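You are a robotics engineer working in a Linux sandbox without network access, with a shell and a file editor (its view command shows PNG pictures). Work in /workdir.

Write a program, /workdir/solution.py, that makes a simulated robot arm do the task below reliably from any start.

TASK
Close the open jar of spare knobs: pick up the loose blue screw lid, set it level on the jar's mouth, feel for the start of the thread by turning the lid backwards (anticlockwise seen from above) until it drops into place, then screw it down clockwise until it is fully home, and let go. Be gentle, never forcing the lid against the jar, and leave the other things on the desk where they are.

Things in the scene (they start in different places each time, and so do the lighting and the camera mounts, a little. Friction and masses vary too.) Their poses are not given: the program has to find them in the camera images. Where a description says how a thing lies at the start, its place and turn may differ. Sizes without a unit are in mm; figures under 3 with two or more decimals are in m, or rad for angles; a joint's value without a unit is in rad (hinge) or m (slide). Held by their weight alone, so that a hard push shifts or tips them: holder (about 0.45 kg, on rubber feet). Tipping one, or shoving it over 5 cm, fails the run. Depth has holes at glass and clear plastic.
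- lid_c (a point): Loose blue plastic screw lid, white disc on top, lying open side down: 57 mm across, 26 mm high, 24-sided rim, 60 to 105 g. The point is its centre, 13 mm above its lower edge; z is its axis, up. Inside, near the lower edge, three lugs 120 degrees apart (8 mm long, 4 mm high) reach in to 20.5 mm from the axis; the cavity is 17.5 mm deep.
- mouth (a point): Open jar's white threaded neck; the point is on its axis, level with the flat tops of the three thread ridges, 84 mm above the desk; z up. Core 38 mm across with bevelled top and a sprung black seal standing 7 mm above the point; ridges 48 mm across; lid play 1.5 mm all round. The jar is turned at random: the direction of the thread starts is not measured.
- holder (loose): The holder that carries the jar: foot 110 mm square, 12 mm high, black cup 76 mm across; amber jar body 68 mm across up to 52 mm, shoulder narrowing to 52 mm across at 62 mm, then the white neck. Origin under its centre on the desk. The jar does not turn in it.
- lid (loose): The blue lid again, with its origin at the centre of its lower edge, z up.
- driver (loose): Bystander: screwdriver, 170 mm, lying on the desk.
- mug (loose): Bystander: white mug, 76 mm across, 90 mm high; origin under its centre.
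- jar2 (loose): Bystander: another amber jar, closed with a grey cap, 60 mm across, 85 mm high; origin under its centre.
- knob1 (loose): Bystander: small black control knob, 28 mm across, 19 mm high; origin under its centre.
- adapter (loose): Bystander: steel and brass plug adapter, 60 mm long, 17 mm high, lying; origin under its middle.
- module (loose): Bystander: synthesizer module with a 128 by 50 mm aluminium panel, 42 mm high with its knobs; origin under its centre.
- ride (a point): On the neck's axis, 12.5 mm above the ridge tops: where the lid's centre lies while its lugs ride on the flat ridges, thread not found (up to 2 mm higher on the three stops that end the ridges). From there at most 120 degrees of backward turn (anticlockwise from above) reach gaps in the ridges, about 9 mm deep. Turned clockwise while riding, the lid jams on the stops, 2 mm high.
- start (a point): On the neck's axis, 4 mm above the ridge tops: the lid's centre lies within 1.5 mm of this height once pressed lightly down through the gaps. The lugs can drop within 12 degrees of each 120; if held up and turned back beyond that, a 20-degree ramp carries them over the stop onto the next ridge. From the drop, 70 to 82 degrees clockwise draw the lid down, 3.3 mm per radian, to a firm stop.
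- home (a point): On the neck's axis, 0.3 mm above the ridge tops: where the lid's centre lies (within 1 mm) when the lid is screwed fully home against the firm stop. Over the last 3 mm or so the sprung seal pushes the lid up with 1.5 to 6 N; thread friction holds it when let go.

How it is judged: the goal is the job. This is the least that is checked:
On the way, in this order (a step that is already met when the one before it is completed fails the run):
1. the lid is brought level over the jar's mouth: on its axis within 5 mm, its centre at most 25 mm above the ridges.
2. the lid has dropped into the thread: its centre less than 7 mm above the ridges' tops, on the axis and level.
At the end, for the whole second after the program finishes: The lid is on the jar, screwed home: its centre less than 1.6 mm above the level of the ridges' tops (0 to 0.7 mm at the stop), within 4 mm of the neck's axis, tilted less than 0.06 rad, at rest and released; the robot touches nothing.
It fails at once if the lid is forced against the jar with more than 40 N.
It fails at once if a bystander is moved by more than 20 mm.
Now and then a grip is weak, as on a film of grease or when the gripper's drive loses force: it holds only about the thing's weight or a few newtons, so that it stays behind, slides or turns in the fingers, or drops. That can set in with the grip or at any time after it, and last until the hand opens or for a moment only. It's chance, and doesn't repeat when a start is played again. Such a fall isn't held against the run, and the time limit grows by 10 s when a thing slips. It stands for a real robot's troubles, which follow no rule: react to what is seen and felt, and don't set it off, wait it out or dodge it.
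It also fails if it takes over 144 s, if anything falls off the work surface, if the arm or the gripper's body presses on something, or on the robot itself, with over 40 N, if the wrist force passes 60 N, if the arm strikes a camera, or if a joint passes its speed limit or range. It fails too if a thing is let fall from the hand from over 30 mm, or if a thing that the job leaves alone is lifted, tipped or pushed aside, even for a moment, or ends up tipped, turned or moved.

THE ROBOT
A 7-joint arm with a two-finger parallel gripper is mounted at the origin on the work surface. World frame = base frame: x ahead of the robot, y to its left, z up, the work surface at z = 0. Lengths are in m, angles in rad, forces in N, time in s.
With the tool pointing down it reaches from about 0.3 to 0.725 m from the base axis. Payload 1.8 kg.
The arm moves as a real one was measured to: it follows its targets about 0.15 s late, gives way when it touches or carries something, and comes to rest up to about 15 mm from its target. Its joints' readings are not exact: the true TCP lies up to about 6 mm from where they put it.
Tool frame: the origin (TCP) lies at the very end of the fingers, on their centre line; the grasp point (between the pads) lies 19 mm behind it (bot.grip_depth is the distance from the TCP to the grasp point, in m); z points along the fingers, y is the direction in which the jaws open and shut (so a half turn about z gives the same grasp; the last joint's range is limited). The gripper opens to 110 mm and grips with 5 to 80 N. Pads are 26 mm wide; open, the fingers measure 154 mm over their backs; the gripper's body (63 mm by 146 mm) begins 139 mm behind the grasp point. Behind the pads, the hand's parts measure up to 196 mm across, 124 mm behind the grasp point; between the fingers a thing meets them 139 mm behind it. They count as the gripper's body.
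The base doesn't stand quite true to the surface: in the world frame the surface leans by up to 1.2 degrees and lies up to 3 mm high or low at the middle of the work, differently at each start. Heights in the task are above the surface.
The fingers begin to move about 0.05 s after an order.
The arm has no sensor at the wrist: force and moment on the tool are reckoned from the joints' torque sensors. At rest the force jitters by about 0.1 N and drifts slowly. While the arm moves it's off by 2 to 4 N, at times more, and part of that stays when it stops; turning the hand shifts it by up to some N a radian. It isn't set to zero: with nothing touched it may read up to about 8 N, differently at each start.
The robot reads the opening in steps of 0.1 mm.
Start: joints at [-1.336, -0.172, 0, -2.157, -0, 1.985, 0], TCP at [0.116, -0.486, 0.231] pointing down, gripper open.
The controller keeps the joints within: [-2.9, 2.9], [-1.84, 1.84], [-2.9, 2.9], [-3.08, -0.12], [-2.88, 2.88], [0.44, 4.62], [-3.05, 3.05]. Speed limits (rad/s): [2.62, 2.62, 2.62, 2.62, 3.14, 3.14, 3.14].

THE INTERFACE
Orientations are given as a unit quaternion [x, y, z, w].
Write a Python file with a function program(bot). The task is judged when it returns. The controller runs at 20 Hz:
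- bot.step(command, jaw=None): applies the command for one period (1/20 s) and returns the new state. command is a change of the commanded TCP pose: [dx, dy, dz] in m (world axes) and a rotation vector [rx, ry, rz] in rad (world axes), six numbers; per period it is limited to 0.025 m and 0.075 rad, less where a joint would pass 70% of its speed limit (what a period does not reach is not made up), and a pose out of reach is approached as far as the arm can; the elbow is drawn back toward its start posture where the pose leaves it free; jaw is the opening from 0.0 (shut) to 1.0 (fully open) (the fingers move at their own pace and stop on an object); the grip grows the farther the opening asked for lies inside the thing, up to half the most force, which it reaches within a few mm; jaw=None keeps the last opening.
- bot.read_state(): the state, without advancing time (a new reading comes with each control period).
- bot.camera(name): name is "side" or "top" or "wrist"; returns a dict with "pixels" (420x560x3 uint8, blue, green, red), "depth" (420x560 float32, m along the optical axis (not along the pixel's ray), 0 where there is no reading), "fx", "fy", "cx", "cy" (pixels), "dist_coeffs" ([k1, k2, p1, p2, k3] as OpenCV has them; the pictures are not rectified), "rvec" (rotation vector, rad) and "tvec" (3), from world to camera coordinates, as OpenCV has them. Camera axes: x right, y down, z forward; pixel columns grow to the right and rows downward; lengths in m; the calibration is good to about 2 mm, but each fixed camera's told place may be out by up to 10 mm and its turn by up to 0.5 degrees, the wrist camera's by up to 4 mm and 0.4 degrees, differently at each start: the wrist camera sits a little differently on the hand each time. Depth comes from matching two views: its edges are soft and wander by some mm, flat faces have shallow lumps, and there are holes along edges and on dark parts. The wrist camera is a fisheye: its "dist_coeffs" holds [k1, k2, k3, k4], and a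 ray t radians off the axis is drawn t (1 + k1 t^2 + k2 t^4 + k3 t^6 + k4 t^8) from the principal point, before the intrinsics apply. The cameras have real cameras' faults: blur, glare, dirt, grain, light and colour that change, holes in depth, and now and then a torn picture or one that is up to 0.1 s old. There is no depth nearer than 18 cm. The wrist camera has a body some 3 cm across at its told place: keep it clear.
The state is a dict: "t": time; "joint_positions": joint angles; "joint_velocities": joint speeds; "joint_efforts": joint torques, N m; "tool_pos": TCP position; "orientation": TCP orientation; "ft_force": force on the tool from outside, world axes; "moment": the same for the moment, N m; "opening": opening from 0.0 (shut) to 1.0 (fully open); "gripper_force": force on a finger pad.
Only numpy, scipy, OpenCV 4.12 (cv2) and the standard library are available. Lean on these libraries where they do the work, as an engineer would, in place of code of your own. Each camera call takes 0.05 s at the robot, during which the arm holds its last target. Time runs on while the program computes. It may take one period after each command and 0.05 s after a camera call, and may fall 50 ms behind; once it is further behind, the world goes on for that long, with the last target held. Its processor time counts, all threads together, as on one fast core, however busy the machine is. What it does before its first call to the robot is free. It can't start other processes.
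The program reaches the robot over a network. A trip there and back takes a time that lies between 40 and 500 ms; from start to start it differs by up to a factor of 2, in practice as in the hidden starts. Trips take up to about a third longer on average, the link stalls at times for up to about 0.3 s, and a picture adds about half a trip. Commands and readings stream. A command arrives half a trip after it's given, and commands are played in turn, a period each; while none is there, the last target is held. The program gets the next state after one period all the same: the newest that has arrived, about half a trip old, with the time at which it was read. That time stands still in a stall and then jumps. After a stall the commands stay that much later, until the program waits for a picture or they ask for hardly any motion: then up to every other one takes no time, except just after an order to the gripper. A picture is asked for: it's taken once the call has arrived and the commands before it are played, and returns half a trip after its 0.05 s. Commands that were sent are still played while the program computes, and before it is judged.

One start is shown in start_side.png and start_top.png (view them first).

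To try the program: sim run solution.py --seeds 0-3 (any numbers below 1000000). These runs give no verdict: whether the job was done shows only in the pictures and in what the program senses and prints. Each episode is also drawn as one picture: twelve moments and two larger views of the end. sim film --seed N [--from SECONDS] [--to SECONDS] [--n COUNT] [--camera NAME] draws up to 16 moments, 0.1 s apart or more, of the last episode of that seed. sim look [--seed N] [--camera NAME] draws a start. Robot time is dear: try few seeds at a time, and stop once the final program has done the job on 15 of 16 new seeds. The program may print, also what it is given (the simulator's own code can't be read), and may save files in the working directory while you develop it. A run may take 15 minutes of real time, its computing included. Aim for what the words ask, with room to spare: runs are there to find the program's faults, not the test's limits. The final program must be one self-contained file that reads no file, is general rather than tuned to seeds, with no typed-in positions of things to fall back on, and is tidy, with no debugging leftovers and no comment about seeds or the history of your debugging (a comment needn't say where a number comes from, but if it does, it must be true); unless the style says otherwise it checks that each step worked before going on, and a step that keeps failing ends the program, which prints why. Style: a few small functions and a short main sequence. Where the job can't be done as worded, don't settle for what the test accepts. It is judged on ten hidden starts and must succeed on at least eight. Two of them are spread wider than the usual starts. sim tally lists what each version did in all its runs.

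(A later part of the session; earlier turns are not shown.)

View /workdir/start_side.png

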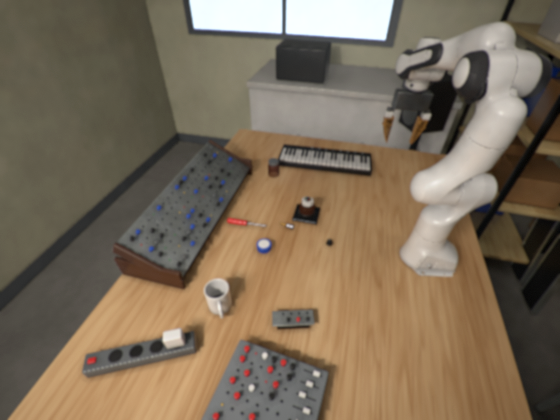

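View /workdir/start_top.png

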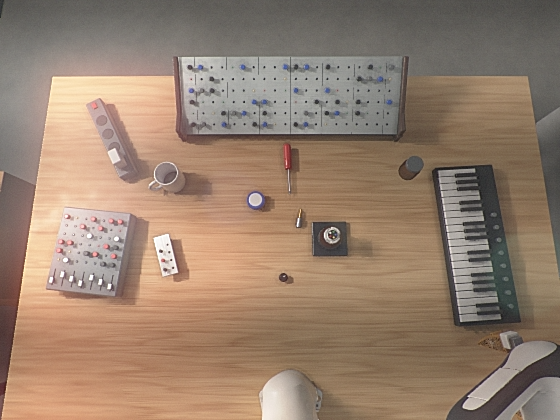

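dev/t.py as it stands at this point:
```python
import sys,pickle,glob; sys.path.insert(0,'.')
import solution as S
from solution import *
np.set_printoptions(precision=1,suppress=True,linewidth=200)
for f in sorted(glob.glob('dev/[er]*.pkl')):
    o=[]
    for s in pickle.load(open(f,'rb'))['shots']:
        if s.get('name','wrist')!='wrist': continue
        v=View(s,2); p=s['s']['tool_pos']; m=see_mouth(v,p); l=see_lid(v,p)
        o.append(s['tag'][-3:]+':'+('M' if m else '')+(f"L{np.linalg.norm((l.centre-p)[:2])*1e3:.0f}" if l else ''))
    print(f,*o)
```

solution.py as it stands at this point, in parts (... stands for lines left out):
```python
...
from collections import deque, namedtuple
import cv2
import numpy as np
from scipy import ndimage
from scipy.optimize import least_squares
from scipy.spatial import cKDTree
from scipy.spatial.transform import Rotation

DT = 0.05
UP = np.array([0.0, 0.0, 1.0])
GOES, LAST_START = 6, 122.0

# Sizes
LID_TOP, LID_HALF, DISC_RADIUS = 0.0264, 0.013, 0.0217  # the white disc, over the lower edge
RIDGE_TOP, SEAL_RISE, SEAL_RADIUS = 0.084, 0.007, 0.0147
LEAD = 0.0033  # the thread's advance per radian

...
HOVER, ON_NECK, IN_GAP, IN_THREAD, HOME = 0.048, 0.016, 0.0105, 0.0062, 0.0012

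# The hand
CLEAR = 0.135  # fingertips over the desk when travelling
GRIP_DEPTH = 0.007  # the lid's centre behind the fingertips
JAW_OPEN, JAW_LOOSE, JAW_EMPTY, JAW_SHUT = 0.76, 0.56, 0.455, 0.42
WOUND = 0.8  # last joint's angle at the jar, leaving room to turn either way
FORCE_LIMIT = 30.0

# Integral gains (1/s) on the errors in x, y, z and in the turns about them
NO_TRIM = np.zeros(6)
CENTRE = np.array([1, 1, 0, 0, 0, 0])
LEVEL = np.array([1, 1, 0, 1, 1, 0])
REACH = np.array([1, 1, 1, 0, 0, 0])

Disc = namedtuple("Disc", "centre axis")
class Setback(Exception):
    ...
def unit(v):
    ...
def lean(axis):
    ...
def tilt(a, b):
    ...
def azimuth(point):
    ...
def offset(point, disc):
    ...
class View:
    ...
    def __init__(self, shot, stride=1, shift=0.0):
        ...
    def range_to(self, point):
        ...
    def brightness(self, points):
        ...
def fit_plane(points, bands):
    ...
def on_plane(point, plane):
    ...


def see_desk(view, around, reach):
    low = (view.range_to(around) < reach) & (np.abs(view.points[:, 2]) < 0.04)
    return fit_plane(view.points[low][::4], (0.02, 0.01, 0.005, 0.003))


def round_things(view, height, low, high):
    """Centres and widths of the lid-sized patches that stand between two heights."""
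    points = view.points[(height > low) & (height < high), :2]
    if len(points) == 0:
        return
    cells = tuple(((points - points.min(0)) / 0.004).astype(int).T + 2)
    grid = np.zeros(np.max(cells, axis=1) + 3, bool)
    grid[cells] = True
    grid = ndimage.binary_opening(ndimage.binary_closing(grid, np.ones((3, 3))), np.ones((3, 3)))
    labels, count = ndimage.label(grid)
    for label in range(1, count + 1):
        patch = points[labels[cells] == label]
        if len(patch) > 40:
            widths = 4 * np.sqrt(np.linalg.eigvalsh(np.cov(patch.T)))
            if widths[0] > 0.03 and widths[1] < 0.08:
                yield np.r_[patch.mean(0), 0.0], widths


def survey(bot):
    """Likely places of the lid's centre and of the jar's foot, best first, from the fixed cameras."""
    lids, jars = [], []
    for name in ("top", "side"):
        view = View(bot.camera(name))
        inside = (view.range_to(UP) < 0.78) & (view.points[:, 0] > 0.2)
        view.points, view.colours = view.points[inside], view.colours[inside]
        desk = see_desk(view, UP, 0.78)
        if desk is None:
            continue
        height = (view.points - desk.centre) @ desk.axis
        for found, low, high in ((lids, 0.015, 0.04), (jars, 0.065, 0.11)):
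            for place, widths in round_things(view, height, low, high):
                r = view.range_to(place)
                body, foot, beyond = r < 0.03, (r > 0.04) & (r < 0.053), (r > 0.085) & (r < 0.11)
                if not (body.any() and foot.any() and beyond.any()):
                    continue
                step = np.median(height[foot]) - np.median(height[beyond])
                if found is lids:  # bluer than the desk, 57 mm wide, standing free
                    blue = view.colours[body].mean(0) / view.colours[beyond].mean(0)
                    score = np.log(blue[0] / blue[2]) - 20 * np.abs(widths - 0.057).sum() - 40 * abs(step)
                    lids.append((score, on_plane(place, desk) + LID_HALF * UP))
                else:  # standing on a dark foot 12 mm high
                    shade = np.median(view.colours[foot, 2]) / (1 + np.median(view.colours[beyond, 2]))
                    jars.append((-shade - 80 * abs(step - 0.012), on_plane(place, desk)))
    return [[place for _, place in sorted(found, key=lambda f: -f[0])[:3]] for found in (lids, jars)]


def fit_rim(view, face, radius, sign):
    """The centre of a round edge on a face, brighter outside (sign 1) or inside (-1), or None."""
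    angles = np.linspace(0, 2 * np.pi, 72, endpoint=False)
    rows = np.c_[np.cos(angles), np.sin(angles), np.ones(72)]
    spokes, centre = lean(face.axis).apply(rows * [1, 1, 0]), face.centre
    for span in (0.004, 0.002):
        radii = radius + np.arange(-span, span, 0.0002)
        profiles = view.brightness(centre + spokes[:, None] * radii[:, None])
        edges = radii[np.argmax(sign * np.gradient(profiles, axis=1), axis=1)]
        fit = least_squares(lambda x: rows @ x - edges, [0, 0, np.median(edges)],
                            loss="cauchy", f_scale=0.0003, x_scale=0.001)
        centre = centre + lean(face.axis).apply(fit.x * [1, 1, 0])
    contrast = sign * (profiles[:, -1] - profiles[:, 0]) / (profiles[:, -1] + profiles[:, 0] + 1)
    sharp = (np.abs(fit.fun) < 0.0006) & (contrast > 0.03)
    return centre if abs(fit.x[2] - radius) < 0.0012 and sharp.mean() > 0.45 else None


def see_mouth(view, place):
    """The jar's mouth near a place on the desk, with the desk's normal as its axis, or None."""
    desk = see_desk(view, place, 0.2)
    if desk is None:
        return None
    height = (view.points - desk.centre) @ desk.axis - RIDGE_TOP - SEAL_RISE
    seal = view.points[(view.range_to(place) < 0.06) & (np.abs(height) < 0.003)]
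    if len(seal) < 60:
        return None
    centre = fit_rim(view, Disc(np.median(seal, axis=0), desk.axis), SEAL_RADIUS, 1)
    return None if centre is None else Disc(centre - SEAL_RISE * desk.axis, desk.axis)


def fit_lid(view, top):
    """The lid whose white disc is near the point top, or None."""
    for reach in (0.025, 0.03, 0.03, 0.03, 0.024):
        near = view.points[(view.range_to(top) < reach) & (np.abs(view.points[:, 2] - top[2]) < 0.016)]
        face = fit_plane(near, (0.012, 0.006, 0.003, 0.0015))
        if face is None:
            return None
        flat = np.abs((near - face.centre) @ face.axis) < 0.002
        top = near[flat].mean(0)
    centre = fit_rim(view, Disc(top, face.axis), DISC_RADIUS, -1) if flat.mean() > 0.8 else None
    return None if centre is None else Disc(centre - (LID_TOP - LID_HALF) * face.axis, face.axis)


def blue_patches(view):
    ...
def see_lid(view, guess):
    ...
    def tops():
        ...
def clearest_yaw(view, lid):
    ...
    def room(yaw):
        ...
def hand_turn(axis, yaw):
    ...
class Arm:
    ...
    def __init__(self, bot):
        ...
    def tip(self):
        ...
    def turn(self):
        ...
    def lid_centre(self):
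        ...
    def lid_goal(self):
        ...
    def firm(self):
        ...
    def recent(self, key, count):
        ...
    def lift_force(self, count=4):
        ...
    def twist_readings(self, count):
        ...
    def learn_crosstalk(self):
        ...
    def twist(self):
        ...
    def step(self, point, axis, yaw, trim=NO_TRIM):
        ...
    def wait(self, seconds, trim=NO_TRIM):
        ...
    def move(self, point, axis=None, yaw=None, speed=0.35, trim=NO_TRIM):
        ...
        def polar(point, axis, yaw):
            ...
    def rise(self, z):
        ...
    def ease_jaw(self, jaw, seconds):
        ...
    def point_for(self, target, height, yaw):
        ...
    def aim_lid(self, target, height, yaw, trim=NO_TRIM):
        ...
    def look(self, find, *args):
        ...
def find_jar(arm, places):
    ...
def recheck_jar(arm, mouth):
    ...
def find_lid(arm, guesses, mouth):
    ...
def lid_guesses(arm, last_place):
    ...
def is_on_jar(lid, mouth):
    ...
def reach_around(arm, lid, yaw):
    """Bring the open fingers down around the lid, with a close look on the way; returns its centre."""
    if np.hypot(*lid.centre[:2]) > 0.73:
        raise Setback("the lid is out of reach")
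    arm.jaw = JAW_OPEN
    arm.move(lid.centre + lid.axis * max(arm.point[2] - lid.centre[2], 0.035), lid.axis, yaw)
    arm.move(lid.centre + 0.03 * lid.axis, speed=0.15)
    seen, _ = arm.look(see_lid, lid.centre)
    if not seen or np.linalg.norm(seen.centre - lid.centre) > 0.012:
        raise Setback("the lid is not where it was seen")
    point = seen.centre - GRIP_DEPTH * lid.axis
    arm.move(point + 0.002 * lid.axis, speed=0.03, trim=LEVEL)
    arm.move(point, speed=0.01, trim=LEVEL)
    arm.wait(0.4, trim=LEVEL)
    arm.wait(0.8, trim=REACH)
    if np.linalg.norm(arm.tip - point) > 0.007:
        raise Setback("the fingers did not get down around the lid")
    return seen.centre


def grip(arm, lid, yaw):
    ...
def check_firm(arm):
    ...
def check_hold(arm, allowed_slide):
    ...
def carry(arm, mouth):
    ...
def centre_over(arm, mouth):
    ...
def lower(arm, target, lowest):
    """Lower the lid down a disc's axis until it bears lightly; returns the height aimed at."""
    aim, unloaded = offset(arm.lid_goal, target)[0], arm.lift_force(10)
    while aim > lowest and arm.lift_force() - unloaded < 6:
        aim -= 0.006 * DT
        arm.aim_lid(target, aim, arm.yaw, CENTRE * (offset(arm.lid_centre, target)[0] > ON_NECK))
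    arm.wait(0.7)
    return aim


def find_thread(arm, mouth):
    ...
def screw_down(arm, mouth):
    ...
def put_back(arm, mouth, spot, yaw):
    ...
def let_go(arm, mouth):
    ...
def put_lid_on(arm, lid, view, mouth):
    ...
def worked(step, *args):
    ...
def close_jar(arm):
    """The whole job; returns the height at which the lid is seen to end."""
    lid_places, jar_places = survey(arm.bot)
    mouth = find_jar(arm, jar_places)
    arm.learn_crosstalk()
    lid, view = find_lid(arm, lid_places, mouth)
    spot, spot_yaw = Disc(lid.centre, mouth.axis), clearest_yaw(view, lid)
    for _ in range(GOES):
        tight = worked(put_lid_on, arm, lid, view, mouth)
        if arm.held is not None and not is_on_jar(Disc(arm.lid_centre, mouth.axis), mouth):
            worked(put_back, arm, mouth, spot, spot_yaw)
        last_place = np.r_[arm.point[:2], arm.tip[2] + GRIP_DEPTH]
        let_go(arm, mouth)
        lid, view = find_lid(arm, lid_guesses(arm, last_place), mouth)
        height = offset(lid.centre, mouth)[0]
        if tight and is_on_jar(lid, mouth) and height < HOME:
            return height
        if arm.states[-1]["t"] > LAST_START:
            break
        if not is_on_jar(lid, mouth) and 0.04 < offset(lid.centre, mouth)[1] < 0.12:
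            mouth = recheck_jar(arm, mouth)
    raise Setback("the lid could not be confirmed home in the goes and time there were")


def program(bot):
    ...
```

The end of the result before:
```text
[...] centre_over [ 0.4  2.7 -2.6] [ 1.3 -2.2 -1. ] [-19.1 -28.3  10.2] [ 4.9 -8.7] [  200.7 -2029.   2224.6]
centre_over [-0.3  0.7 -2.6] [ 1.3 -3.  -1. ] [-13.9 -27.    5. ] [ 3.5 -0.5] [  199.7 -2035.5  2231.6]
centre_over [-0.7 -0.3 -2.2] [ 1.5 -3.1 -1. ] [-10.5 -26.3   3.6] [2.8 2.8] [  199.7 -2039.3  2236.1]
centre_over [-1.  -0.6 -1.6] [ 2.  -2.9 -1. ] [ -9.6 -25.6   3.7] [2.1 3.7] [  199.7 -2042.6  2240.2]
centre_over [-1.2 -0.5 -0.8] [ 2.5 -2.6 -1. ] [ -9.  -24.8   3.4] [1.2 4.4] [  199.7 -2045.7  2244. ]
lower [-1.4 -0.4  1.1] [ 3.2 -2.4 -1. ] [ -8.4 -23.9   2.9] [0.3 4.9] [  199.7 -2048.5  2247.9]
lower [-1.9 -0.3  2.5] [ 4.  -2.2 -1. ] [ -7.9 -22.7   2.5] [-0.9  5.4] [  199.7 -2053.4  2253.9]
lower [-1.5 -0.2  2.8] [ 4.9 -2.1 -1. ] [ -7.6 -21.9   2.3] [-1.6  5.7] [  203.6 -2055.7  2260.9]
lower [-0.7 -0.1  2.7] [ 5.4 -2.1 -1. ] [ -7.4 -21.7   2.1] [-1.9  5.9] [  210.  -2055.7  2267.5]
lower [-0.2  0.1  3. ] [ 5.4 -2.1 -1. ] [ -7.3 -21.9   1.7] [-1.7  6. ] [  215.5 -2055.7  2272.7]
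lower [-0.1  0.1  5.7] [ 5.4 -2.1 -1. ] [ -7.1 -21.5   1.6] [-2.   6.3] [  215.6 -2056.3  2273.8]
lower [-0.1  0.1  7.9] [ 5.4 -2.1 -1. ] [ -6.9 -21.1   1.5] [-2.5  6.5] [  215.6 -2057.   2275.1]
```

```bash
cd /workdir; python3 - <<'E'
s=open('solution.py').read()
def rep(a,b):
    global s
    assert s.count(a)==1,(s.count(a),a); s=s.replace(a,b)
rep("        aim -= 0.006 * DT\n","        aim -= DT * (0.004 if aim > 0.014 else 0.007)\n")
rep("if not (body.any() and foot.any() and beyond.any()):","if np.linalg.norm(place) > MAX_REACH or not (foot.any() and beyond.any()):")
rep("np.hypot(*lid.centre[:2]) > 0.73:","np.hypot(*lid.centre[:2]) > MAX_REACH:")
rep("FORCE_LIMIT = 30.0\n","MAX_REACH, FORCE_LIMIT = 0.735, 30.0\n")
open('solution.py','w').write(s)
E
cat > dev/t.py <<'E'
import sys,pickle,glob; sys.path.insert(0,'.')
from solution import *
rng=np.random.default_rng(0)
def veil(a,b,n): return lambda im:(1-a)*cv2.GaussianBlur(im,(0,0),b)+a*np.median(im)*1.1+rng.normal(0,n*np.median(im)/120,im.shape)
D={'clean':lambda im:im,'veil75':veil(.75,1,2),'veil88':veil(.88,1.5,3),'blur2.5':veil(0,2.5,2),'noise12':veil(0,.5,12),'bright':lambda im:im*2.2,'dark':lambda im:im*.1-2+rng.normal(0,.7,im.shape),'glare':lambda im:im+120}
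R={k:[[],[]] for k in D}
for f in ['dev/e2_1.pkl']+sorted(glob.glob('dev/r*.pkl'))[::2]:
    for s in pickle.load(open(f,'rb'))['shots']:
        if s.get('name','wrist')!='wrist' or s['tag']=='start': continue
        p=s['s']['tool_pos']; j='jar' in s['tag']; fn=see_mouth if j else see_lid; ref=None
        for k,d in D.items():
            r=fn(View(dict(s,pixels=np.clip(d(s['pixels'].astype(np.float32)),0,255).astype(np.uint8)),2),p)
            if k=='clean': ref=r
            if ref is None:
                if k=='clean': print('miss',f,s['tag'])
                break
            R[k][j].append(np.linalg.norm(r.centre-ref.centre)*1e3 if r else np.nan)
for k,v in R.items(): print(k,[(f'{np.isnan(x).sum()}/{len(x)} missed',round(np.nanmax(x),1)) for x in v])
E
python3 dev/t.py
```

```text
clean [('0/57 missed', np.float64(0.0)), ('0/34 missed', np.float64(0.0))]
veil75 [('0/57 missed', np.float64(0.6)), ('0/34 missed', np.float64(0.6))]
veil88 [('14/57 missed', np.float64(0.5)), ('18/34 missed', np.float64(0.7))]
blur2.5 [('0/57 missed', np.float64(0.3)), ('0/34 missed', np.float64(0.8))]
noise12 [('0/57 missed', np.float64(0.1)), ('0/34 missed', np.float64(0.3))]
bright [('10/57 missed', np.float64(0.6)), ('0/34 missed', np.float64(0.7))]
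dark [('24/57 missed', np.float64(1.1)), ('14/34 missed', np.float64(0.5))]
glare [('1/57 missed', np.float64(0.5)), ('1/34 missed', np.float64(0.5))]
```

```bash
cd /workdir; cp solution.py dev/prev.py; python3 - <<'E'
s=open('solution.py').read()
def rep(a,b):
    global s
    assert s.count(a)==1,(s.count(a),a); s=s.replace(a,b)
rep("        edges = radii[","        profiles = ndimage.gaussian_filter(profiles, (1.0, 1.5), mode=(\"wrap\", \"nearest\"))\n        edges = radii[")
rep("(contrast > 0.03)","(contrast > 0.015)")
open('solution.py','w').write(s)
E
python3 dev/t.py
cat > dev/t2.py <<'E'
import sys,pickle,glob; sys.path.insert(0,'.')
from solution import *
rng=np.random.default_rng(0); n=bad=0; bm=0
for f in sorted(glob.glob('dev/[er]*.pkl')):
    sh=[s for s in pickle.load(open(f,'rb'))['shots'] if s.get('name','wrist')=='wrist']
    for s in sh[:1]+sh[3:6]:
        v=View(s,2); P=v.points[v.range_to(s['s']['tool_pos'])<.35]
        for t in list(P[rng.integers(len(P),size=25)])+list(blue_patches(v)):
            l=fit_lid(v,t); n+=1
            if l:
                c=v.colours[(np.abs(np.linalg.norm(v.points-l.centre-.013*l.axis,axis=1)-.025)<.002)].mean(0)
                if c[0]<1.15*c[2] or l.axis[2]<.99: bad+=1; print(f,s['tag'],l,c)
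        if 'jar' not in s['tag']:
            for t in P[P[:,2]>.07][rng.integers(1000,size=6)] if (P[:,2]>.07).sum()>1000 else []:
                m=see_mouth(v,t)
                if m: print('mouth',f,s['tag'],m.centre.round(3))
print(n,bad)
E
python3 dev/t2.py
```

```text
clean [('0/57 missed', np.float64(0.0)), ('0/34 missed', np.float64(0.0))]
veil75 [('0/57 missed', np.float64(0.5)), ('0/34 missed', np.float64(0.4))]
veil88 [('7/57 missed', np.float64(0.5)), ('0/34 missed', np.float64(0.9))]
blur2.5 [('0/57 missed', np.float64(1.4)), ('0/34 missed', np.float64(1.1))]
noise12 [('0/57 missed', np.float64(1.1)), ('0/34 missed', np.float64(0.5))]
bright [('8/57 missed', np.float64(0.6)), ('0/34 missed', np.float64(0.5))]
dark [('16/57 missed', np.float64(1.4)), ('9/34 missed', np.float64(1.4))]
glare [('0/57 missed', np.float64(0.5)), ('0/34 missed', np.float64(0.5))]
mouth dev/e2_1.pkl lid [0.585 0.308 0.084]
dev/r6.pkl find_jar Disc(centre=array([ 0.59478643,  0.31390222, -0.00758807]), axis=array([-0.00752861,  0.0218871 ,  0.9997321 ])) [140.24347826 176.20869565 209.46956522]
1991 1
```

```bash
cd /workdir; python3 - <<'E'
s=open('solution.py').read()
def rep(a,b):
    global s
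    assert s.count(a)==1,(s.count(a),a); s=s.replace(a,b)
rep("    if len(seal) < 60:\n","    if len(seal) < 60 or seal.std(0).max() > 0.016:\n")
rep('''    centre = fit_rim(view, Disc(top, face.axis), DISC_RADIUS, -1) if flat.mean() > 0.8 else None
''','''    beside = view.points[np.abs(view.range_to(top) - 0.037) < 0.003]
    if flat.mean() < 0.8 or np.sum(np.abs((beside - top) @ face.axis) < 0.003) > 0.25 * flat.sum():
        return None  # not a flat face of the lid's size
    centre = fit_rim(view, Disc(top, face.axis), DISC_RADIUS, -1)
''')
open('solution.py','w').write(s)
E
python3 dev/t.py; python3 dev/t2.py; cat solution.py | sed -n '195,620p'; awk 'length>115' solution.py
```

```text
clean [('0/57 missed', np.float64(0.0)), ('0/34 missed', np.float64(0.0))]
veil75 [('0/57 missed', np.float64(0.5)), ('0/34 missed', np.float64(0.4))]
veil88 [('7/57 missed', np.float64(0.5)), ('0/34 missed', np.float64(0.9))]
blur2.5 [('0/57 missed', np.float64(1.4)), ('0/34 missed', np.float64(1.1))]
noise12 [('0/57 missed', np.float64(1.1)), ('0/34 missed', np.float64(0.5))]
bright [('8/57 missed', np.float64(0.6)), ('0/34 missed', np.float64(0.5))]
dark [('16/57 missed', np.float64(1.4)), ('9/34 missed', np.float64(1.4))]
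glare [('0/57 missed', np.float64(0.5)), ('0/34 missed', np.float64(0.5))]
mouth dev/e2_1.pkl lid [0.585 0.308 0.084]
1991 0
    height = (view.points - desk.centre) @ desk.axis - RIDGE_TOP - SEAL_RISE
    seal = view.points[(view.range_to(place) < 0.06) & (np.abs(height) < 0.003)]
    if len(seal) < 60 or seal.std(0).max() > 0.016:
        return None
    centre = fit_rim(view, Disc(np.median(seal, axis=0), desk.axis), SEAL_RADIUS, 1)
    return None if centre is None else Disc(centre - SEAL_RISE * desk.axis, desk.axis)


def fit_lid(view, top):
    """The lid whose white disc is near the point top, or None."""
    for reach in (0.025, 0.03, 0.03, 0.03, 0.024):
        near = view.points[(view.range_to(top) < reach) & (np.abs(view.points[:, 2] - top[2]) < 0.016)]
        face = fit_plane(near, (0.012, 0.006, 0.003, 0.0015))
        if face is None:
            return None
        flat = np.abs((near - face.centre) @ face.axis) < 0.002
        top = near[flat].mean(0)
    beside = view.points[np.abs(view.range_to(top) - 0.037) < 0.003]
    if flat.mean() < 0.8 or np.sum(np.abs((beside - top) @ face.axis) < 0.003) > 0.25 * flat.sum():
        return None  # not a flat face of the lid's size
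    centre = fit_rim(view, Disc(top, face.axis), DISC_RADIUS, -1)
    return None if centre is None else Disc(centre - (LID_TOP - LID_HALF) * face.axis, face.axis)


def blue_patches(view):
    """The middles of the largest patches of the bluest points."""
    blueness = view.colours[:, 0] - view.colours[:, 1:].max(1)
    points = view.points[blueness > max(3, 0.4 * np.percentile(blueness, 99.8))][::2]
    for _ in range(3):
        if len(points) < 20:
            return
        crowd = cKDTree(points).query_ball_point(points, 0.03, return_length=True)
        patch = np.linalg.norm(points - points[crowd.argmax()], axis=1) < 0.06
        yield points[patch].mean(0)
        points = points[~patch]


def see_lid(view, guess):
    """The upright lid, sought at its guessed centre, on the desk there, then by its colour."""
    def tops():
        yield guess + LID_HALF * UP
        desk = see_desk(view, guess, 0.2)
        if desk is not None:
            yield on_plane(guess, desk) + LID_TOP * UP
        yield from blue_patches(view)
    return next(filter(None, (fit_lid(view, top) for top in tops())), None)


def clearest_yaw(view, lid):
    """The hand's yaw at which the open fingers keep farthest from what lies around the lid."""
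    x, y, z = lean(lid.axis).inv().apply(view.points - lid.centre).T
    below_hand = view.points[:, 2] < view.origin[2] - 0.235
    around = (np.hypot(x, y) > 0.035) & (np.hypot(x, y) < 0.1) & (z > -0.007) & below_hand
    x, y = x[around], y[around]

    def room(yaw):
        along, across = x * np.cos(yaw) + y * np.sin(yaw), y * np.cos(yaw) - x * np.sin(yaw)
        gaps = np.hypot(np.maximum(abs(along) - 0.013, 0), np.maximum(abs(abs(across) - 0.05) - 0.01, 0))
        return -np.sum(np.maximum(0.02 - gaps, 0) ** 2)

    ahead = azimuth(lid.centre)
    return max(ahead + np.radians(np.arange(-90, 91, 15)), key=lambda yaw: room(yaw) - 0.002 * abs(yaw - ahead))


# ---------------------------------------------------------------- moving

def hand_turn(axis, yaw):
    """The hand's orientation pointing down an axis."""
    return lean(axis) * Rotation.from_euler("xz", [np.pi, yaw])


class Arm:
    """Keeps the hand's goal (point, axis, yaw) and a trim that makes up for the joints' friction."""

    def __init__(self, bot):
        self.bot, self.states = bot, [bot.read_state()]
        self.sent = self.tip, self.turn
        self.point, self.axis, self.yaw = self.tip, UP, azimuth(self.turn.apply([1, 0, 0]))
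        self.trim = np.zeros(6)
        self.jaw = 1.0
        self.held = None  # the lid's centre in the tool frame, while it is gripped
        self.camera_shift = np.zeros(3)  # in the tool frame
        self.crosstalk = np.zeros(3)

    @property
    def tip(self):
        return np.array(self.states[-1]["tool_pos"])

    @property
    def turn(self):
        return Rotation.from_quat(self.states[-1]["orientation"])

    @property
    def lid_centre(self):
        return self.tip + self.turn.apply(self.held)

    @property
    def lid_goal(self):
        return self.point + hand_turn(self.axis, self.yaw).apply(self.held)

    @property
    def firm(self):
        state = self.states[-1]
        return JAW_EMPTY < state["opening"] < JAW_LOOSE and self.recent("gripper_force", 3).max() > 20

    def recent(self, key, count):
        return np.array([state[key] for state in self.states[-count:]])

    def lift_force(self, count=4):
        return self.recent("ft_force", count)[:, 2].mean()

    def twist_readings(self, count):
        to_tool = Rotation.from_quat(self.recent("orientation", count)).inv()
        force = to_tool.apply(self.recent("ft_force", count))
        return np.c_[force[:, :2], np.ones(len(force))], to_tool.apply(self.recent("moment", count))[:, 2]

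    def learn_crosstalk(self):
        """The error in the twist follows that in the sideways force: fit it on the free motion so far."""
        self.crosstalk = np.linalg.lstsq(*self.twist_readings(len(self.states)), rcond=None)[0]

    def twist(self):
        """The moment that resists turning clockwise."""
        force, moment = self.twist_readings(3)
        return np.mean(force @ self.crosstalk - moment)

    def step(self, point, axis, yaw, trim=NO_TRIM):
        """One period toward a goal, with the given integral gains."""
        swing = Rotation.from_euler("z", azimuth(point) - azimuth(self.point))
        self.trim = swing.apply(self.trim.reshape(2, 3)).ravel()
        self.point, self.axis, self.yaw = point, axis, yaw
        turn = hand_turn(axis, yaw)
        error = np.r_[point - self.tip, (turn * self.turn.inv()).as_rotvec()]
        most = np.repeat([0.015, 0.04], 3)
        self.trim = np.clip(self.trim + DT * trim * error, -most, most)
        point, turn = point + self.trim[:3], Rotation.from_rotvec(self.trim[3:]) * turn
        command = np.r_[point - self.sent[0], (turn * self.sent[1].inv()).as_rotvec()]
        self.sent = point, turn
        self.states.append(self.bot.step(command, self.jaw))
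        if self.held is not None and self.states[-1]["opening"] < JAW_EMPTY:
            self.held = None
            raise Setback("the lid slipped out of the fingers")
        loads = np.linalg.norm(self.recent("ft_force", 2), axis=1)
        if loads[-1] > FORCE_LIMIT >= loads[0]:
            raise Setback("the hand met something hard")

    def wait(self, seconds, trim=NO_TRIM):
        for _ in range(round(seconds / DT)):
            self.step(self.point, self.axis, self.yaw, trim)

    def move(self, point, axis=None, yaw=None, speed=0.35, trim=NO_TRIM):
        """A smooth move that swings around the base."""
        def polar(point, axis, yaw):
            return np.r_[np.hypot(*point[:2]), azimuth(point), point[2], axis, yaw]
        start = polar(self.point, self.axis, self.yaw)
        span = polar(point, self.axis if axis is None else axis, self.yaw if yaw is None else yaw) - start
        seconds = max(np.linalg.norm(point - self.point) / speed, np.linalg.norm(span[3:]) / 1.3)
        for phase in np.linspace(0, np.pi, round(seconds * np.pi / 2 / DT) + 6)[1:]:
            r, bearing, z, *axis, yaw = start + span * (1 - np.cos(phase)) / 2
            self.step(np.array([r * np.cos(bearing), r * np.sin(bearing), z]), unit(np.array(axis)), yaw, trim)

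    def rise(self, z):
        self.move(self.point + self.axis * max(z - self.point[2], 0), speed=0.15)

    def ease_jaw(self, jaw, seconds):
        for self.jaw in np.linspace(self.jaw, jaw, round(seconds / DT)):
            self.wait(DT)

    def point_for(self, target, height, yaw):
        """The goal that puts the held lid at a height over a disc."""
        return target.centre + height * target.axis - hand_turn(target.axis, yaw).apply(self.held)

    def aim_lid(self, target, height, yaw, trim=NO_TRIM):
        self.step(self.point_for(target, height, yaw), target.axis, yaw, trim)

    def look(self, find, *args):
        """Wrist pictures until find(view, *args) gives something, three at most; also the last view."""
        self.wait(0.45)
        for _ in range(3):
            shot = self.bot.camera("wrist")
            self.states.append(self.bot.read_state())
            view = View(shot, 2, self.turn.apply(self.camera_shift))
            found = find(view, *args)
            if found:
                break
        return found, view


# ---------------------------------------------------------------- the steps

def find_jar(arm, places):
    """Find the mouth. Close views from three yaws also give the error in the wrist camera's place."""
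    for place in places:
        arm.rise(place[2] + CLEAR)
        arm.move(place + CLEAR * UP, UP, azimuth(place) - 1.1)
        rough, _ = arm.look(see_mouth, place)
        rows, seen = [], []
        for wound in (1.1, -0.1, -1.3, -0.7, 0.5) if rough else ():
            arm.move(rough.centre + 0.025 * UP, UP, azimuth(place) - wound, speed=0.06)
            mouth, _ = arm.look(see_mouth, rough.centre)
            if mouth:
                rows.append(np.c_[np.eye(2), -arm.turn.as_matrix()[:2, :2]])
                seen.append(np.r_[mouth.centre, mouth.axis])
            if len(seen) >= 3:
                system, values = np.vstack(rows), np.array(seen)
                centre, axis = (np.linalg.lstsq(system, values[:, i:i + 2].ravel(), rcond=None)[0] for i in (0, 3))
                if np.std(system @ centre - values[:, :2].ravel()) < 0.001:
                    arm.camera_shift = np.r_[centre[2:], 0.0]
                    arm.rise(rough.centre[2] - RIDGE_TOP + CLEAR)
                    return Disc(np.r_[centre[:2], rough.centre[2]], unit(np.r_[axis[:2], 1.0]))
    raise Setback("the open jar was not found")


def recheck_jar(arm, mouth):
    """The mouth as it stands now, in case a falling lid has shifted it."""
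    arm.move(mouth.centre + (CLEAR - RIDGE_TOP) * UP, mouth.axis, azimuth(mouth.centre))
    seen, _ = arm.look(see_mouth, mouth.centre)
    return Disc(seen.centre, mouth.axis) if seen else mouth


def find_lid(arm, guesses, mouth):
    """Look for the lid from above each guessed centre in turn."""
    for guess in guesses:
        above = np.r_[guess[:2], mouth.centre[2] - RIDGE_TOP + CLEAR]
        if np.linalg.norm(above - arm.point) > 0.01:
            arm.move(above, mouth.axis, azimuth(guess))
        lid, view = arm.look(see_lid, guess)
        if lid:
            return lid, view
    raise Setback("the lid is not to be seen lying open side down")


def lid_guesses(arm, last_place):
    """Where a loose lid may be: where it was last, else where the fixed cameras see it."""
    yield last_place
    start = arm.states[0]["tool_pos"]
    arm.move(np.array(start), UP, azimuth(start))
    arm.wait(0.4)
    yield from survey(arm.bot)[0]


def is_on_jar(lid, mouth):
    height, off_axis = offset(lid.centre, mouth)
    return -0.003 < height < ON_NECK and off_axis < 0.025 and tilt(lid.axis, mouth.axis) < 0.12


def reach_around(arm, lid, yaw):
    """Bring the open fingers down around the lid, with a close look on the way; returns its centre."""
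    if np.hypot(*lid.centre[:2]) > MAX_REACH:
        raise Setback("the lid is out of reach")
    arm.jaw = JAW_OPEN
    arm.move(lid.centre + lid.axis * max(arm.point[2] - lid.centre[2], 0.035), lid.axis, yaw)
    arm.move(lid.centre + 0.03 * lid.axis, speed=0.15)
    seen, _ = arm.look(see_lid, lid.centre)
    if not seen or np.linalg.norm(seen.centre - lid.centre) > 0.012:
        raise Setback("the lid is not where it was seen")
    point = seen.centre - GRIP_DEPTH * lid.axis
    arm.move(point + 0.002 * lid.axis, speed=0.03, trim=LEVEL)
    arm.move(point, speed=0.01, trim=LEVEL)
    arm.wait(0.4, trim=LEVEL)
    arm.wait(0.8, trim=REACH)
    if np.linalg.norm(arm.tip - point) > 0.007:
        raise Setback("the fingers did not get down around the lid")
    return seen.centre


def grip(arm, lid, yaw):
    """Close on the lid, afresh if the grip comes out weak."""
    centre = reach_around(arm, lid, yaw)
    for _ in range(3):
        arm.ease_jaw(JAW_SHUT, 0.4)
        arm.wait(1.2)
        if arm.firm:
            arm.held = arm.turn.inv().apply(centre - arm.tip) * [1, 0, 1]
            return
        print("The grip is weak: opening to grip again.")
        arm.ease_jaw(JAW_OPEN, 0.4)
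        arm.wait(0.3)
    raise Setback("the grip is not firm")


def check_firm(arm):
    if not arm.firm:
        raise Setback("the grip has gone weak")


def check_hold(arm, allowed_slide):
    """See how the lid sits in the fingers, and that it has not slid or tipped there."""
    lid, _ = arm.look(see_lid, arm.lid_centre)
    if not lid:
        raise Setback("the lid is not seen upright in the fingers")
    before, arm.held = arm.held, arm.turn.inv().apply(lid.centre - arm.tip)
    if np.linalg.norm(arm.held - before) > allowed_slide or tilt(lid.axis, arm.turn.apply(-UP)) > 0.05:
        raise Setback("the lid has moved in the fingers")


def carry(arm, mouth):
    """Lift the lid and bring it over the mouth.

    The hand leans out a little, so that levelling turns the wrist the same way as the descent does.
    """
    yaw = azimuth(mouth.centre) - WOUND
    point = arm.point_for(mouth, HOVER, yaw)
    arm.rise(point[2])
    check_firm(arm)
    arm.move(point, unit(mouth.axis + 0.04 * unit(point * [1, 1, 0])), yaw, speed=0.25)
    arm.wait(0.2)
    check_hold(arm, 0.006)


def centre_over(arm, mouth):
    """Bring the lid level and onto the neck's axis without stopping, so that joint friction holds steady."""
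    yaw = arm.yaw + 0.08  # takes up the slack of the backward turn
    arm.move(arm.point_for(mouth, 0.036, yaw), mouth.axis, yaw, speed=0.04)
    arm.wait(0.4)
    for aim in np.linspace(0.036, 0.024, 70):
        arm.aim_lid(mouth, aim, yaw, LEVEL if aim > 0.03 else CENTRE)
    for _ in range(15):
        if offset(arm.lid_centre, mouth)[1] < 0.0015:
            return
        arm.wait(0.3, trim=CENTRE)
    raise Setback("the lid could not be centred")


def lower(arm, target, lowest):
    """Lower the lid down a disc's axis until it bears lightly; returns the height aimed at."""
    aim, unloaded = offset(arm.lid_goal, target)[0], arm.lift_force(10)
    while aim > lowest and arm.lift_force() - unloaded < 6:
        aim -= DT * (0.004 if aim > 0.014 else 0.007)
        arm.aim_lid(target, aim, arm.yaw, CENTRE * (offset(arm.lid_centre, target)[0] > ON_NECK))
    arm.wait(0.7)
    return aim


def find_thread(arm, mouth):
    """Set the lid on the neck and turn it backwards under light pressure until it drops.

    It is kept centred meanwhile: off the axis its skirt would ride on a ridge and miss the gaps.
    """
    aim = lower(arm, mouth, 0.004)
    highest = height = offset(arm.lid_centre, mouth)[0]
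    if height > ON_NECK:
        raise Setback("the lid did not go over the neck")
    start, free_trim = arm.yaw, arm.trim
    while height > IN_THREAD and not (height < IN_GAP and (highest - height > 0.002 or arm.twist() < -0.45)):
        if arm.yaw - start > np.radians(175):
            raise Setback("the lid did not drop into the thread")
        arm.aim_lid(mouth, aim, arm.yaw + 0.17 * DT, CENTRE)
        check_firm(arm)
        height = offset(arm.lid_centre, mouth)[0]
        highest = max(highest, height)
    # Press the lid through the gaps, taking back the sideways push and the turn that the lag adds.
    for aim, yaw in np.linspace([aim, arm.yaw], [aim - 0.006, max(arm.yaw - 0.06, start)], 16):
        arm.trim = arm.trim + 0.3 * (free_trim - arm.trim)
        arm.aim_lid(mouth, aim, yaw)
    arm.wait(0.2)
    check_hold(arm, 0.003)
    if offset(arm.lid_centre, mouth)[0] > IN_GAP:
        raise Setback("the lid has not sunk into the thread")


def screw_down(arm, mouth):
    """Turn clockwise, following the thread down, until the firm stop is felt."""
    first, start = offset(arm.lid_centre, mouth)[0], arm.yaw
    aim = offset(arm.lid_goal, mouth)[0]
    brisk = np.clip((first - 0.0006) / LEAD, 0, np.radians(58))
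    most = min((first + 0.001) / LEAD + np.radians(30), np.radians(115))
    twists = deque(maxlen=30)
    while start - arm.yaw < most:
        turned = start - arm.yaw
        aim += np.clip(max(min(first, 0.004) - LEAD * turned, 0) - 0.0055 - aim, -0.0003, 0.0003)
        arm.aim_lid(mouth, aim, arm.yaw - DT * (0.3 if turned < brisk else 0.1))
        check_firm(arm)
        height = offset(arm.lid_centre, mouth)[0]
        if height < -0.0032:
            raise Setback("the fingers slid down the lid")
        twists.append(arm.twist())
        if turned >= brisk and height < 0.002 and twists[-1] - min(twists) > 0.24:
            arm.wait(0.3)
            return
        if twists[-1] - max(min(twists), 0) > 0.45:
            raise Setback("the lid jammed before it was home")
    raise Setback("no firm stop was felt")


def put_back(arm, mouth, spot, yaw):
    """Set a lid that is held in the air down where it came from."""
    if offset(arm.point, spot)[1] > 0.02:
        arm.rise(mouth.centre[2] + HOVER)
        arm.move(np.r_[spot.centre[:2], arm.point[2]], spot.axis, yaw, speed=0.25)
    arm.move(spot.centre + 0.02 * spot.axis, speed=0.1)
    arm.wait(0.8)
    lower(arm, spot, 0.0)


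def let_go(arm, mouth):
    """Take the pressure off, open the hand gently and withdraw."""
    if arm.held is not None:
        arm.held = None
        arm.wait(0.2)
        arm.move(np.r_[arm.point[:2], arm.tip[2] - arm.trim[2] + 0.001], speed=0.02)
        arm.wait(0.2)
        arm.ease_jaw(JAW_LOOSE, 0.7)
    arm.ease_jaw(1.0 if offset(arm.point, mouth)[1] < 0.015 else JAW_OPEN, 0.4)
    arm.wait(0.2)
    arm.rise(mouth.centre[2] - RIDGE_TOP + CLEAR)


def put_lid_on(arm, lid, view, mouth):
    """Take the lid from where it lies, on the desk or on the jar, through to the firm stop."""
    if is_on_jar(lid, mouth):
        height, off_axis = offset(lid.centre, mouth)
        if height < IN_THREAD or off_axis > 0.004:  # the lid shows where the neck now stands
            mouth = Disc(on_plane(lid.centre, mouth), mouth.axis)
        grip(arm, Disc(lid.centre, mouth.axis), azimuth(lid.centre) - WOUND)
        if height < IN_THREAD:
            return screw_down(arm, mouth)
    else:
        level = tilt(lid.axis, mouth.axis) < 0.06
        grip(arm, Disc(lid.centre, mouth.axis) if level else lid, clearest_yaw(view, lid))
        carry(arm, mouth)
        centre_over(arm, mouth)
    find_thread(arm, mouth)
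    screw_down(arm, mouth)


def worked(step, *args):
```

```bash
cd /workdir; python3 - <<'E'
s=open('solution.py').read()
def rep(a,b):
    global s
    assert s.count(a)==1,(s.count(a),a); s=s.replace(a,b)
def between(a,b,new):
    global s
    i=s.index(a); j=s.index(b,i); s=s[:i]+new+s[j:]
rep("GOES, LAST_START = 6, 122.0","GOES = 6\nLAST_START, LAST_RETIGHTEN = 135.0, 115.0  # latest times for another go")
between("def round_things","def fit_rim",'''def round_things(view, height, low, high):
    """Places and widths of the lid-sized patches within reach that stand between two heights."""
    points = view.points[(height > low) & (height < high), :2]
    if len(points) == 0:
        return
    cells = tuple(((points - points.min(0)) / 0.004).astype(int).T + 2)
    grid = np.zeros(np.max(cells, axis=1) + 3, bool)
    grid[cells] = True
    grid = ndimage.binary_opening(ndimage.binary_closing(grid, np.ones((3, 3))), np.ones((3, 3)))
    labels, count = ndimage.label(grid)
    for label in range(1, count + 1):
        patch = points[labels[cells] == label]
        if len(patch) > 40 and np.linalg.norm(patch.mean(0)) < MAX_REACH:
            widths = 4 * np.sqrt(np.linalg.eigvalsh(np.cov(patch.T)))
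            if widths[0] > 0.03 and widths[1] < 0.08:
                yield np.r_[patch.mean(0), 0.0], widths


def likeness(view, height, place, widths):
    """How like the lid (blue, 57 mm wide, free-standing) and the jar (on a dark 12 mm foot) a patch is."""
    r = view.range_to(place)
    body, foot, beyond = r < 0.03, (r > 0.04) & (r < 0.053), (r > 0.085) & (r < 0.11)
    if not (body.any() and foot.any() and beyond.any()):
        return -np.inf, -np.inf
    step = np.median(height[foot]) - np.median(height[beyond])
    blue, _, red = (1 + view.colours[body].mean(0)) / (1 + view.colours[beyond].mean(0))
    shade = np.median(view.colours[foot, 2]) / (1 + np.median(view.colours[beyond, 2]))
    return (np.log(blue / red) - 20 * np.abs(widths - 0.057).sum() - 40 * abs(step),
            -shade - 80 * abs(step - 0.012))


def survey(bot):
    """Likely places of the lid's centre and of the jar's foot, best first, from the fixed cameras."""
    lids, jars = [], []
    for name in ("top", "side"):
        view = View(bot.camera(name))
        inside = (view.range_to(np.zeros(3)) < 0.78) & (view.points[:, 0] > 0.2)
        view.points, view.colours = view.points[inside], view.colours[inside]
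        desk = see_desk(view, np.zeros(3), 0.78)
        if desk is None:
            continue
        height = (view.points - desk.centre) @ desk.axis
        for place, widths in round_things(view, height, 0.015, 0.04):
            lids.append((likeness(view, height, place, widths)[0], on_plane(place, desk) + LID_HALF * UP))
        for place, widths in round_things(view, height, 0.065, 0.11):
            jars.append((likeness(view, height, place, widths)[1], on_plane(place, desk)))
    return [[place for _, place in sorted(found, key=lambda f: -f[0])[:3]] for found in (lids, jars)]


''')
rep('''        if tight and is_on_jar(lid, mouth) and height < HOME:
            return height
        if arm.states[-1]["t"] > LAST_START:
''','''        home = is_on_jar(lid, mouth) and height < HOME
        if home and tight:
            return height
        if arm.states[-1]["t"] > (LAST_RETIGHTEN if home else LAST_START):
''')
rep("arm.turn.apply(-UP)) > 0.05:","arm.turn.apply(-UP)) > 0.055:")
rep('''    while height > IN_THREAD and not (height < IN_GAP and (highest - height > 0.002 or arm.twist() < -0.45)):
''','''    while height > IN_THREAD:
        if height < IN_GAP and (highest - height > 0.002 or arm.twist() < -0.45):
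            break  # falling into the gaps, or already against their far wall
''')
open('solution.py','w').write(s)
E
python3 - <<'E'
import sys,pickle,glob; sys.path.insert(0,'/workdir')
from solution import *
np.set_printoptions(precision=0,suppress=True,linewidth=200)
class B:
    def __init__(s,d): s.d=d
    def camera(s,n): return s.d[n=='side']
for f in sorted(glob.glob('/workdir/dev/r*.pkl')):
    l,j=survey(B(pickle.load(open(f,'rb'))['shots'])); print(np.array(l)[:,:2].ravel()*1e3,np.array(j)[:,:2].ravel()*1e3)
E
sim run solution.py --seeds 100-107
```

```text
[ 632. -117.  637. -116.  464.  183.] [ 503.  210.  498.  195.  621. -390.]
[550. 189. 547. 172.] [ 544. -197.]
[532. -48. 532. -67. 609. 192.] [606. 228. 609. 250.]
[618. -70. 612. -73.] [467. 214. 470. 213.]
[482. -23. 460. -30.] [579. 158. 601. 168.]
[ 588. -229.  584. -244.] [ 562.  142.  563.  123.  592. -337.]
[532. -48. 532. -67. 609. 192.] [606. 228. 609. 250.]
[ 581. -113.  572. -117.  528.  163.] [ 562.  144.  557.  137.  616. -353.]
[603. 187. 598. 195.] [ 399. -224.  404. -215.]
[477. 298. 482. 305.] [ 575. -101.  580.  -90.]
[ 580. -113.  572. -117.  471. -493.] [ 563.  143.  557.  137.  625. -338.]
[532. -48. 532. -67. 609. 192.] [606. 228. 609. 250.]
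[603. 187. 603. 195.] [ 399. -224.]
[537. 190. 545. 181.] [ 455.  -20.  449.   -7.  613. -394.]
[603. 187. 598. 195.] [ 399. -224.  404. -215.]
seed 100: ran (65.58 s)
  peaks (forces smoothed over 0.04 s; joint_speed as a share of its limit): {'wrist_N': 8.42, 'joint_speed': 0.34}
  printed:
    The lid is screwed home, its centre 0.6 mm over the ridges.
seed 101: ran (59.97 s)
  peaks (forces smoothed over 0.04 s; joint_speed as a share of its limit): {'wrist_N': 9.26, 'joint_speed': 0.41}
  printed:
    The lid is screwed home, its centre 0.7 mm over the ridges.
seed 102: ran (64.88 s)
  peaks (forces smoothed over 0.04 s; joint_speed as a share of its limit): {'wrist_N': 9.75, 'joint_speed': 0.35}
  printed:
    The lid is screwed home, its centre 0.7 mm over the ridges.
seed 103: ran (66.3 s)
  peaks (forces smoothed over 0.04 s; joint_speed as a share of its limit): {'wrist_N': 11.27, 'joint_speed': 0.35}
  printed:
    The lid is screwed home, its centre 0.4 mm over the ridges.
seed 104: ran (60.08 s)
  peaks (forces smoothed over 0.04 s; joint_speed as a share of its limit): {'wrist_N': 6.93, 'joint_speed': 0.34}
  printed:
    The lid is screwed home, its centre 0.6 mm over the ridges.
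seed 105: ran (60.73 s)
  peaks (forces smoothed over 0.04 s; joint_speed as a share of its limit): {'wrist_N': 7.38, 'joint_speed': 0.34}
  printed:
    The lid is screwed home, its centre 0.6 mm over the ridges.
seed 106: ran (74.78 s)
  peaks (forces smoothed over 0.04 s; joint_speed as a share of its limit): {'wrist_N': 5.57, 'joint_speed': 0.35}
  printed:
    Setback: the lid has moved in the fingers.
    The lid is screwed home, its centre 0.7 mm over the ridges.
seed 107: ran (66.71 s)
  peaks (forces smoothed over 0.04 s; joint_speed as a share of its limit): {'wrist_N': 11.23, 'joint_speed': 0.35}
  printed:
    The lid is screwed home, its centre 0.5 mm over the ridges.
seed 100 drawn, picture: /workdir/pics/film_31_100.png
seed 101 drawn, picture: /workdir/pics/film_31_101.png
seed 102 drawn, picture: /workdir/pics/film_31_102.png
seed 103 drawn, picture: /workdir/pics/film_31_103.png
seed 104 drawn, picture: /workdir/pics/film_31_104.png
seed 105 drawn, picture: /workdir/pics/film_31_105.png
seed 106 drawn, picture: /workdir/pics/film_31_106.png
seed 107 drawn, picture: /workdir/pics/film_31_107.png
8 run
```

```bash
cd /workdir; python3 - <<'E'
import sys,pickle,glob; sys.path.insert(0,'/workdir')
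from solution import *
np.set_printoptions(precision=0,suppress=True,linewidth=200)
for f in sorted(glob.glob('/workdir/dev/r*.pkl')):
    sh=pickle.load(open(f,'rb'))['shots']; o=[]
    J=see_mouth(View(sh[2],2),sh[2]['s']['tool_pos']).centre
    for s in sh[:2]:
        v=View(s); m=(v.range_to(UP)<.78)&(v.points[:,0]>.2); v.points,v.colours=v.points[m],v.colours[m]
        d=see_desk(v,UP,.78); h=(v.points-d.centre)@d.axis
        p=v.points[(h>.065)&(h<.11)&(v.range_to(J)<.06),:2]
        o.append((len(p),4e3*np.sqrt(np.linalg.eigvalsh(np.cov(p.T))),[w*1e3 for c,w in round_things(v,h,.065,.11) if np.linalg.norm((c-J)[:2])<.04]))
    print(f[-7:],o)
E
```

View /workdir/pics/film_31_106.png

```text
/r0.pkl [(203, array([48., 50.]), [array([48., 50.])]), (119, array([45., 53.]), [array([44., 49.])])]
/r1.pkl [(198, array([46., 53.]), [array([46., 52.])]), (64, array([41., 51.]), [])]
r10.pkl [(168, array([46., 47.]), [array([46., 47.])]), (133, array([43., 47.]), [array([42., 46.])])]
r11.pkl [(200, array([47., 51.]), [array([47., 51.])]), (131, array([44., 52.]), [array([43., 47.])])]
r12.pkl [(177, array([47., 49.]), [array([45., 49.])]), (103, array([46., 52.]), [array([45., 51.])])]
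r13.pkl [(199, array([48., 49.]), [array([48., 49.])]), (97, array([45., 51.]), [array([46., 47.])])]
r14.pkl [(168, array([46., 47.]), [array([46., 47.])]), (133, array([43., 47.]), [array([42., 46.])])]
/r2.pkl [(187, array([48., 51.]), [array([48., 51.])]), (116, array([47., 53.]), [array([46., 51.])])]
/r3.pkl [(200, array([47., 49.]), [array([46., 49.])]), (64, array([43., 53.]), [array([36., 43.])])]
/r4.pkl [(192, array([48., 48.]), [array([48., 48.])]), (72, array([45., 57.]), [array([35., 42.])])]
/r5.pkl [(187, array([48., 51.]), [array([48., 51.])]), (116, array([46., 57.]), [array([44., 49.])])]
/r6.pkl [(168, array([46., 47.]), [array([46., 47.])]), (133, array([43., 47.]), [array([42., 46.])])]
/r7.pkl [(200, array([47., 49.]), [array([46., 49.])]), (65, array([39., 60.]), [])]
/r8.pkl [(201, array([48., 50.]), [array([48., 50.])]), (89, array([44., 52.]), [array([40., 43.])])]
/r9.pkl [(200, array([47., 49.]), [array([46., 49.])]), (64, array([43., 53.]), [array([36., 43.])])]
```

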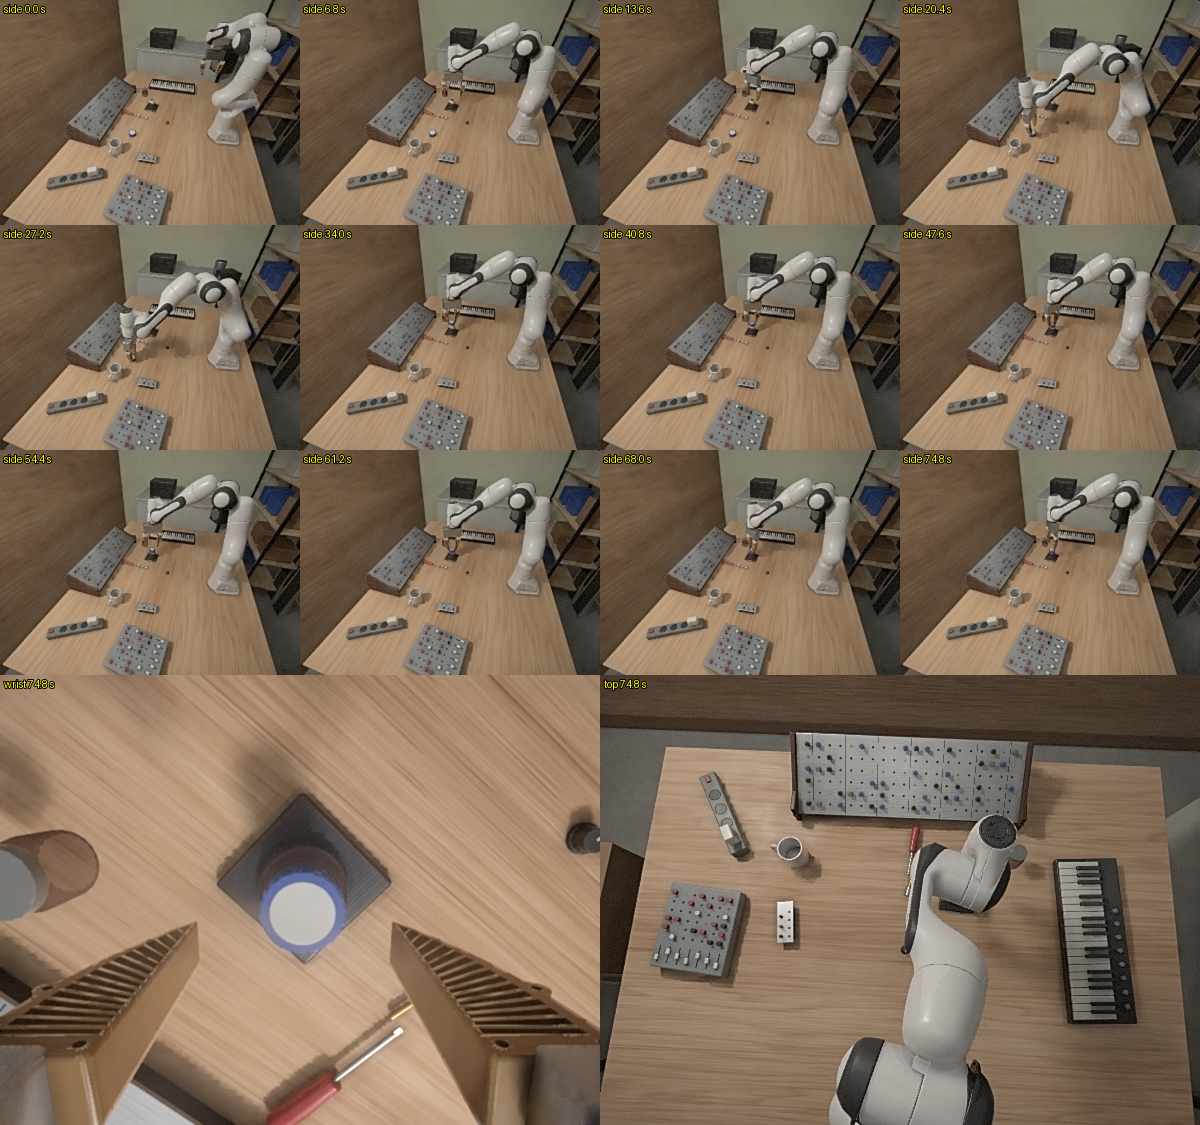

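```bash
cd /workdir; sim run solution.py --seeds 108-115; sim tally
```

```text
seed 108: ran (63.06 s, 0.07 s of it while the program computed)
  peaks (forces smoothed over 0.04 s; joint_speed as a share of its limit): {'wrist_N': 8.49, 'joint_speed': 0.35}
  printed:
    The lid is screwed home, its centre 0.6 mm over the ridges.
seed 109: ran (70.23 s, 0.07 s of it while the program computed)
  peaks (forces smoothed over 0.04 s; joint_speed as a share of its limit): {'wrist_N': 18.46, 'joint_speed': 0.35}
  printed:
    The lid is screwed home, its centre 1.2 mm over the ridges.
seed 110: ran (63.84 s, 0.07 s of it while the program computed)
  peaks (forces smoothed over 0.04 s; joint_speed as a share of its limit): {'wrist_N': 10.6, 'joint_speed': 0.34}
  printed:
    The lid is screwed home, its centre 0.6 mm over the ridges.
seed 111: ran (67.66 s)
  peaks (forces smoothed over 0.04 s; joint_speed as a share of its limit): {'wrist_N': 13.95, 'joint_speed': 0.35}
  printed:
    The lid is screwed home, its centre 0.9 mm over the ridges.
seed 112: ran (71.85 s, 0.05 s of it while the program computed)
  peaks (forces smoothed over 0.04 s; joint_speed as a share of its limit): {'wrist_N': 13.64, 'joint_speed': 0.34}
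  printed:
    The lid is screwed home, its centre 0.4 mm over the ridges.
seed 113: ran (67.67 s)
  peaks (forces smoothed over 0.04 s; joint_speed as a share of its limit): {'wrist_N': 13.04, 'joint_speed': 0.35}
  printed:
    The lid is screwed home, its centre 0.6 mm over the ridges.
seed 114: ran (64.02 s, 0.07 s of it while the program computed)
  peaks (forces smoothed over 0.04 s; joint_speed as a share of its limit): {'wrist_N': 12.26, 'joint_speed': 0.42}
  printed:
    The grip is weak: opening to grip again.
    The lid is screwed home, its centre 1.1 mm over the ridges.
seed 115: ran (78.19 s, 0.06 s of it while the program computed)
  peaks (forces smoothed over 0.04 s; joint_speed as a share of its limit): {'wrist_N': 12.98, 'joint_speed': 0.34}
  printed:
    Setback: the lid slipped out of the fingers.
    The lid is screwed home, its centre 0.9 mm over the ridges.
seed 108 drawn, picture: /workdir/pics/film_39_108.png
seed 109 drawn, picture: /workdir/pics/film_39_109.png
seed 110 drawn, picture: /workdir/pics/film_39_110.png
seed 111 drawn, picture: /workdir/pics/film_39_111.png
seed 112 drawn, picture: /workdir/pics/film_39_112.png
seed 113 drawn, picture: /workdir/pics/film_39_113.png
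seed 114 drawn, picture: /workdir/pics/film_39_114.png
seed 115 drawn, picture: /workdir/pics/film_39_115.png
8 run
version 1, dev/grab.py: 4 runs, on seeds 0-3; peak wrist force 0 N, highest fall 0 mm, largest shift of a thing to be left alone 0 mm
version 2, dev/e1.py: 2 runs, on seeds 0-1; peak wrist force 2 N, highest fall 0 mm, largest shift of a thing to be left alone 0 mm
version 3, dev/e2.py: 2 runs, on seeds 0-1; peak wrist force 11 N, highest fall 0 mm, largest shift of a thing to be left alone 0 mm
version 4, dev/run.py: 4 runs, on seeds 2-5; peak wrist force 16 N, highest fall 10 mm, largest shift of a thing to be left alone 0 mm
version 5, dev/run.py: 4 runs, on seeds 4-7; peak wrist force 15 N, highest fall 0 mm, largest shift of a thing to be left alone 0 mm
version 6, dev/run.py: 4 runs, on seeds 5-6,8-9; peak wrist force 13 N, highest fall 0 mm, largest shift of a thing to be left alone 0 mm
version 7, dev/runa.py: 2 runs, on seeds 10-11; peak wrist force 10 N, highest fall 87 mm, largest shift of a thing to be left alone 0 mm
version 8, dev/runb.py: 1 runs, on seeds 6; peak wrist force 8 N, highest fall 0 mm, largest shift of a thing to be left alone 0 mm
version 9, solution.py as it stands: 16 runs, on seeds 100-115; peak wrist force 18 N, highest fall 47 mm, largest shift of a thing to be left alone 0 mm
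```

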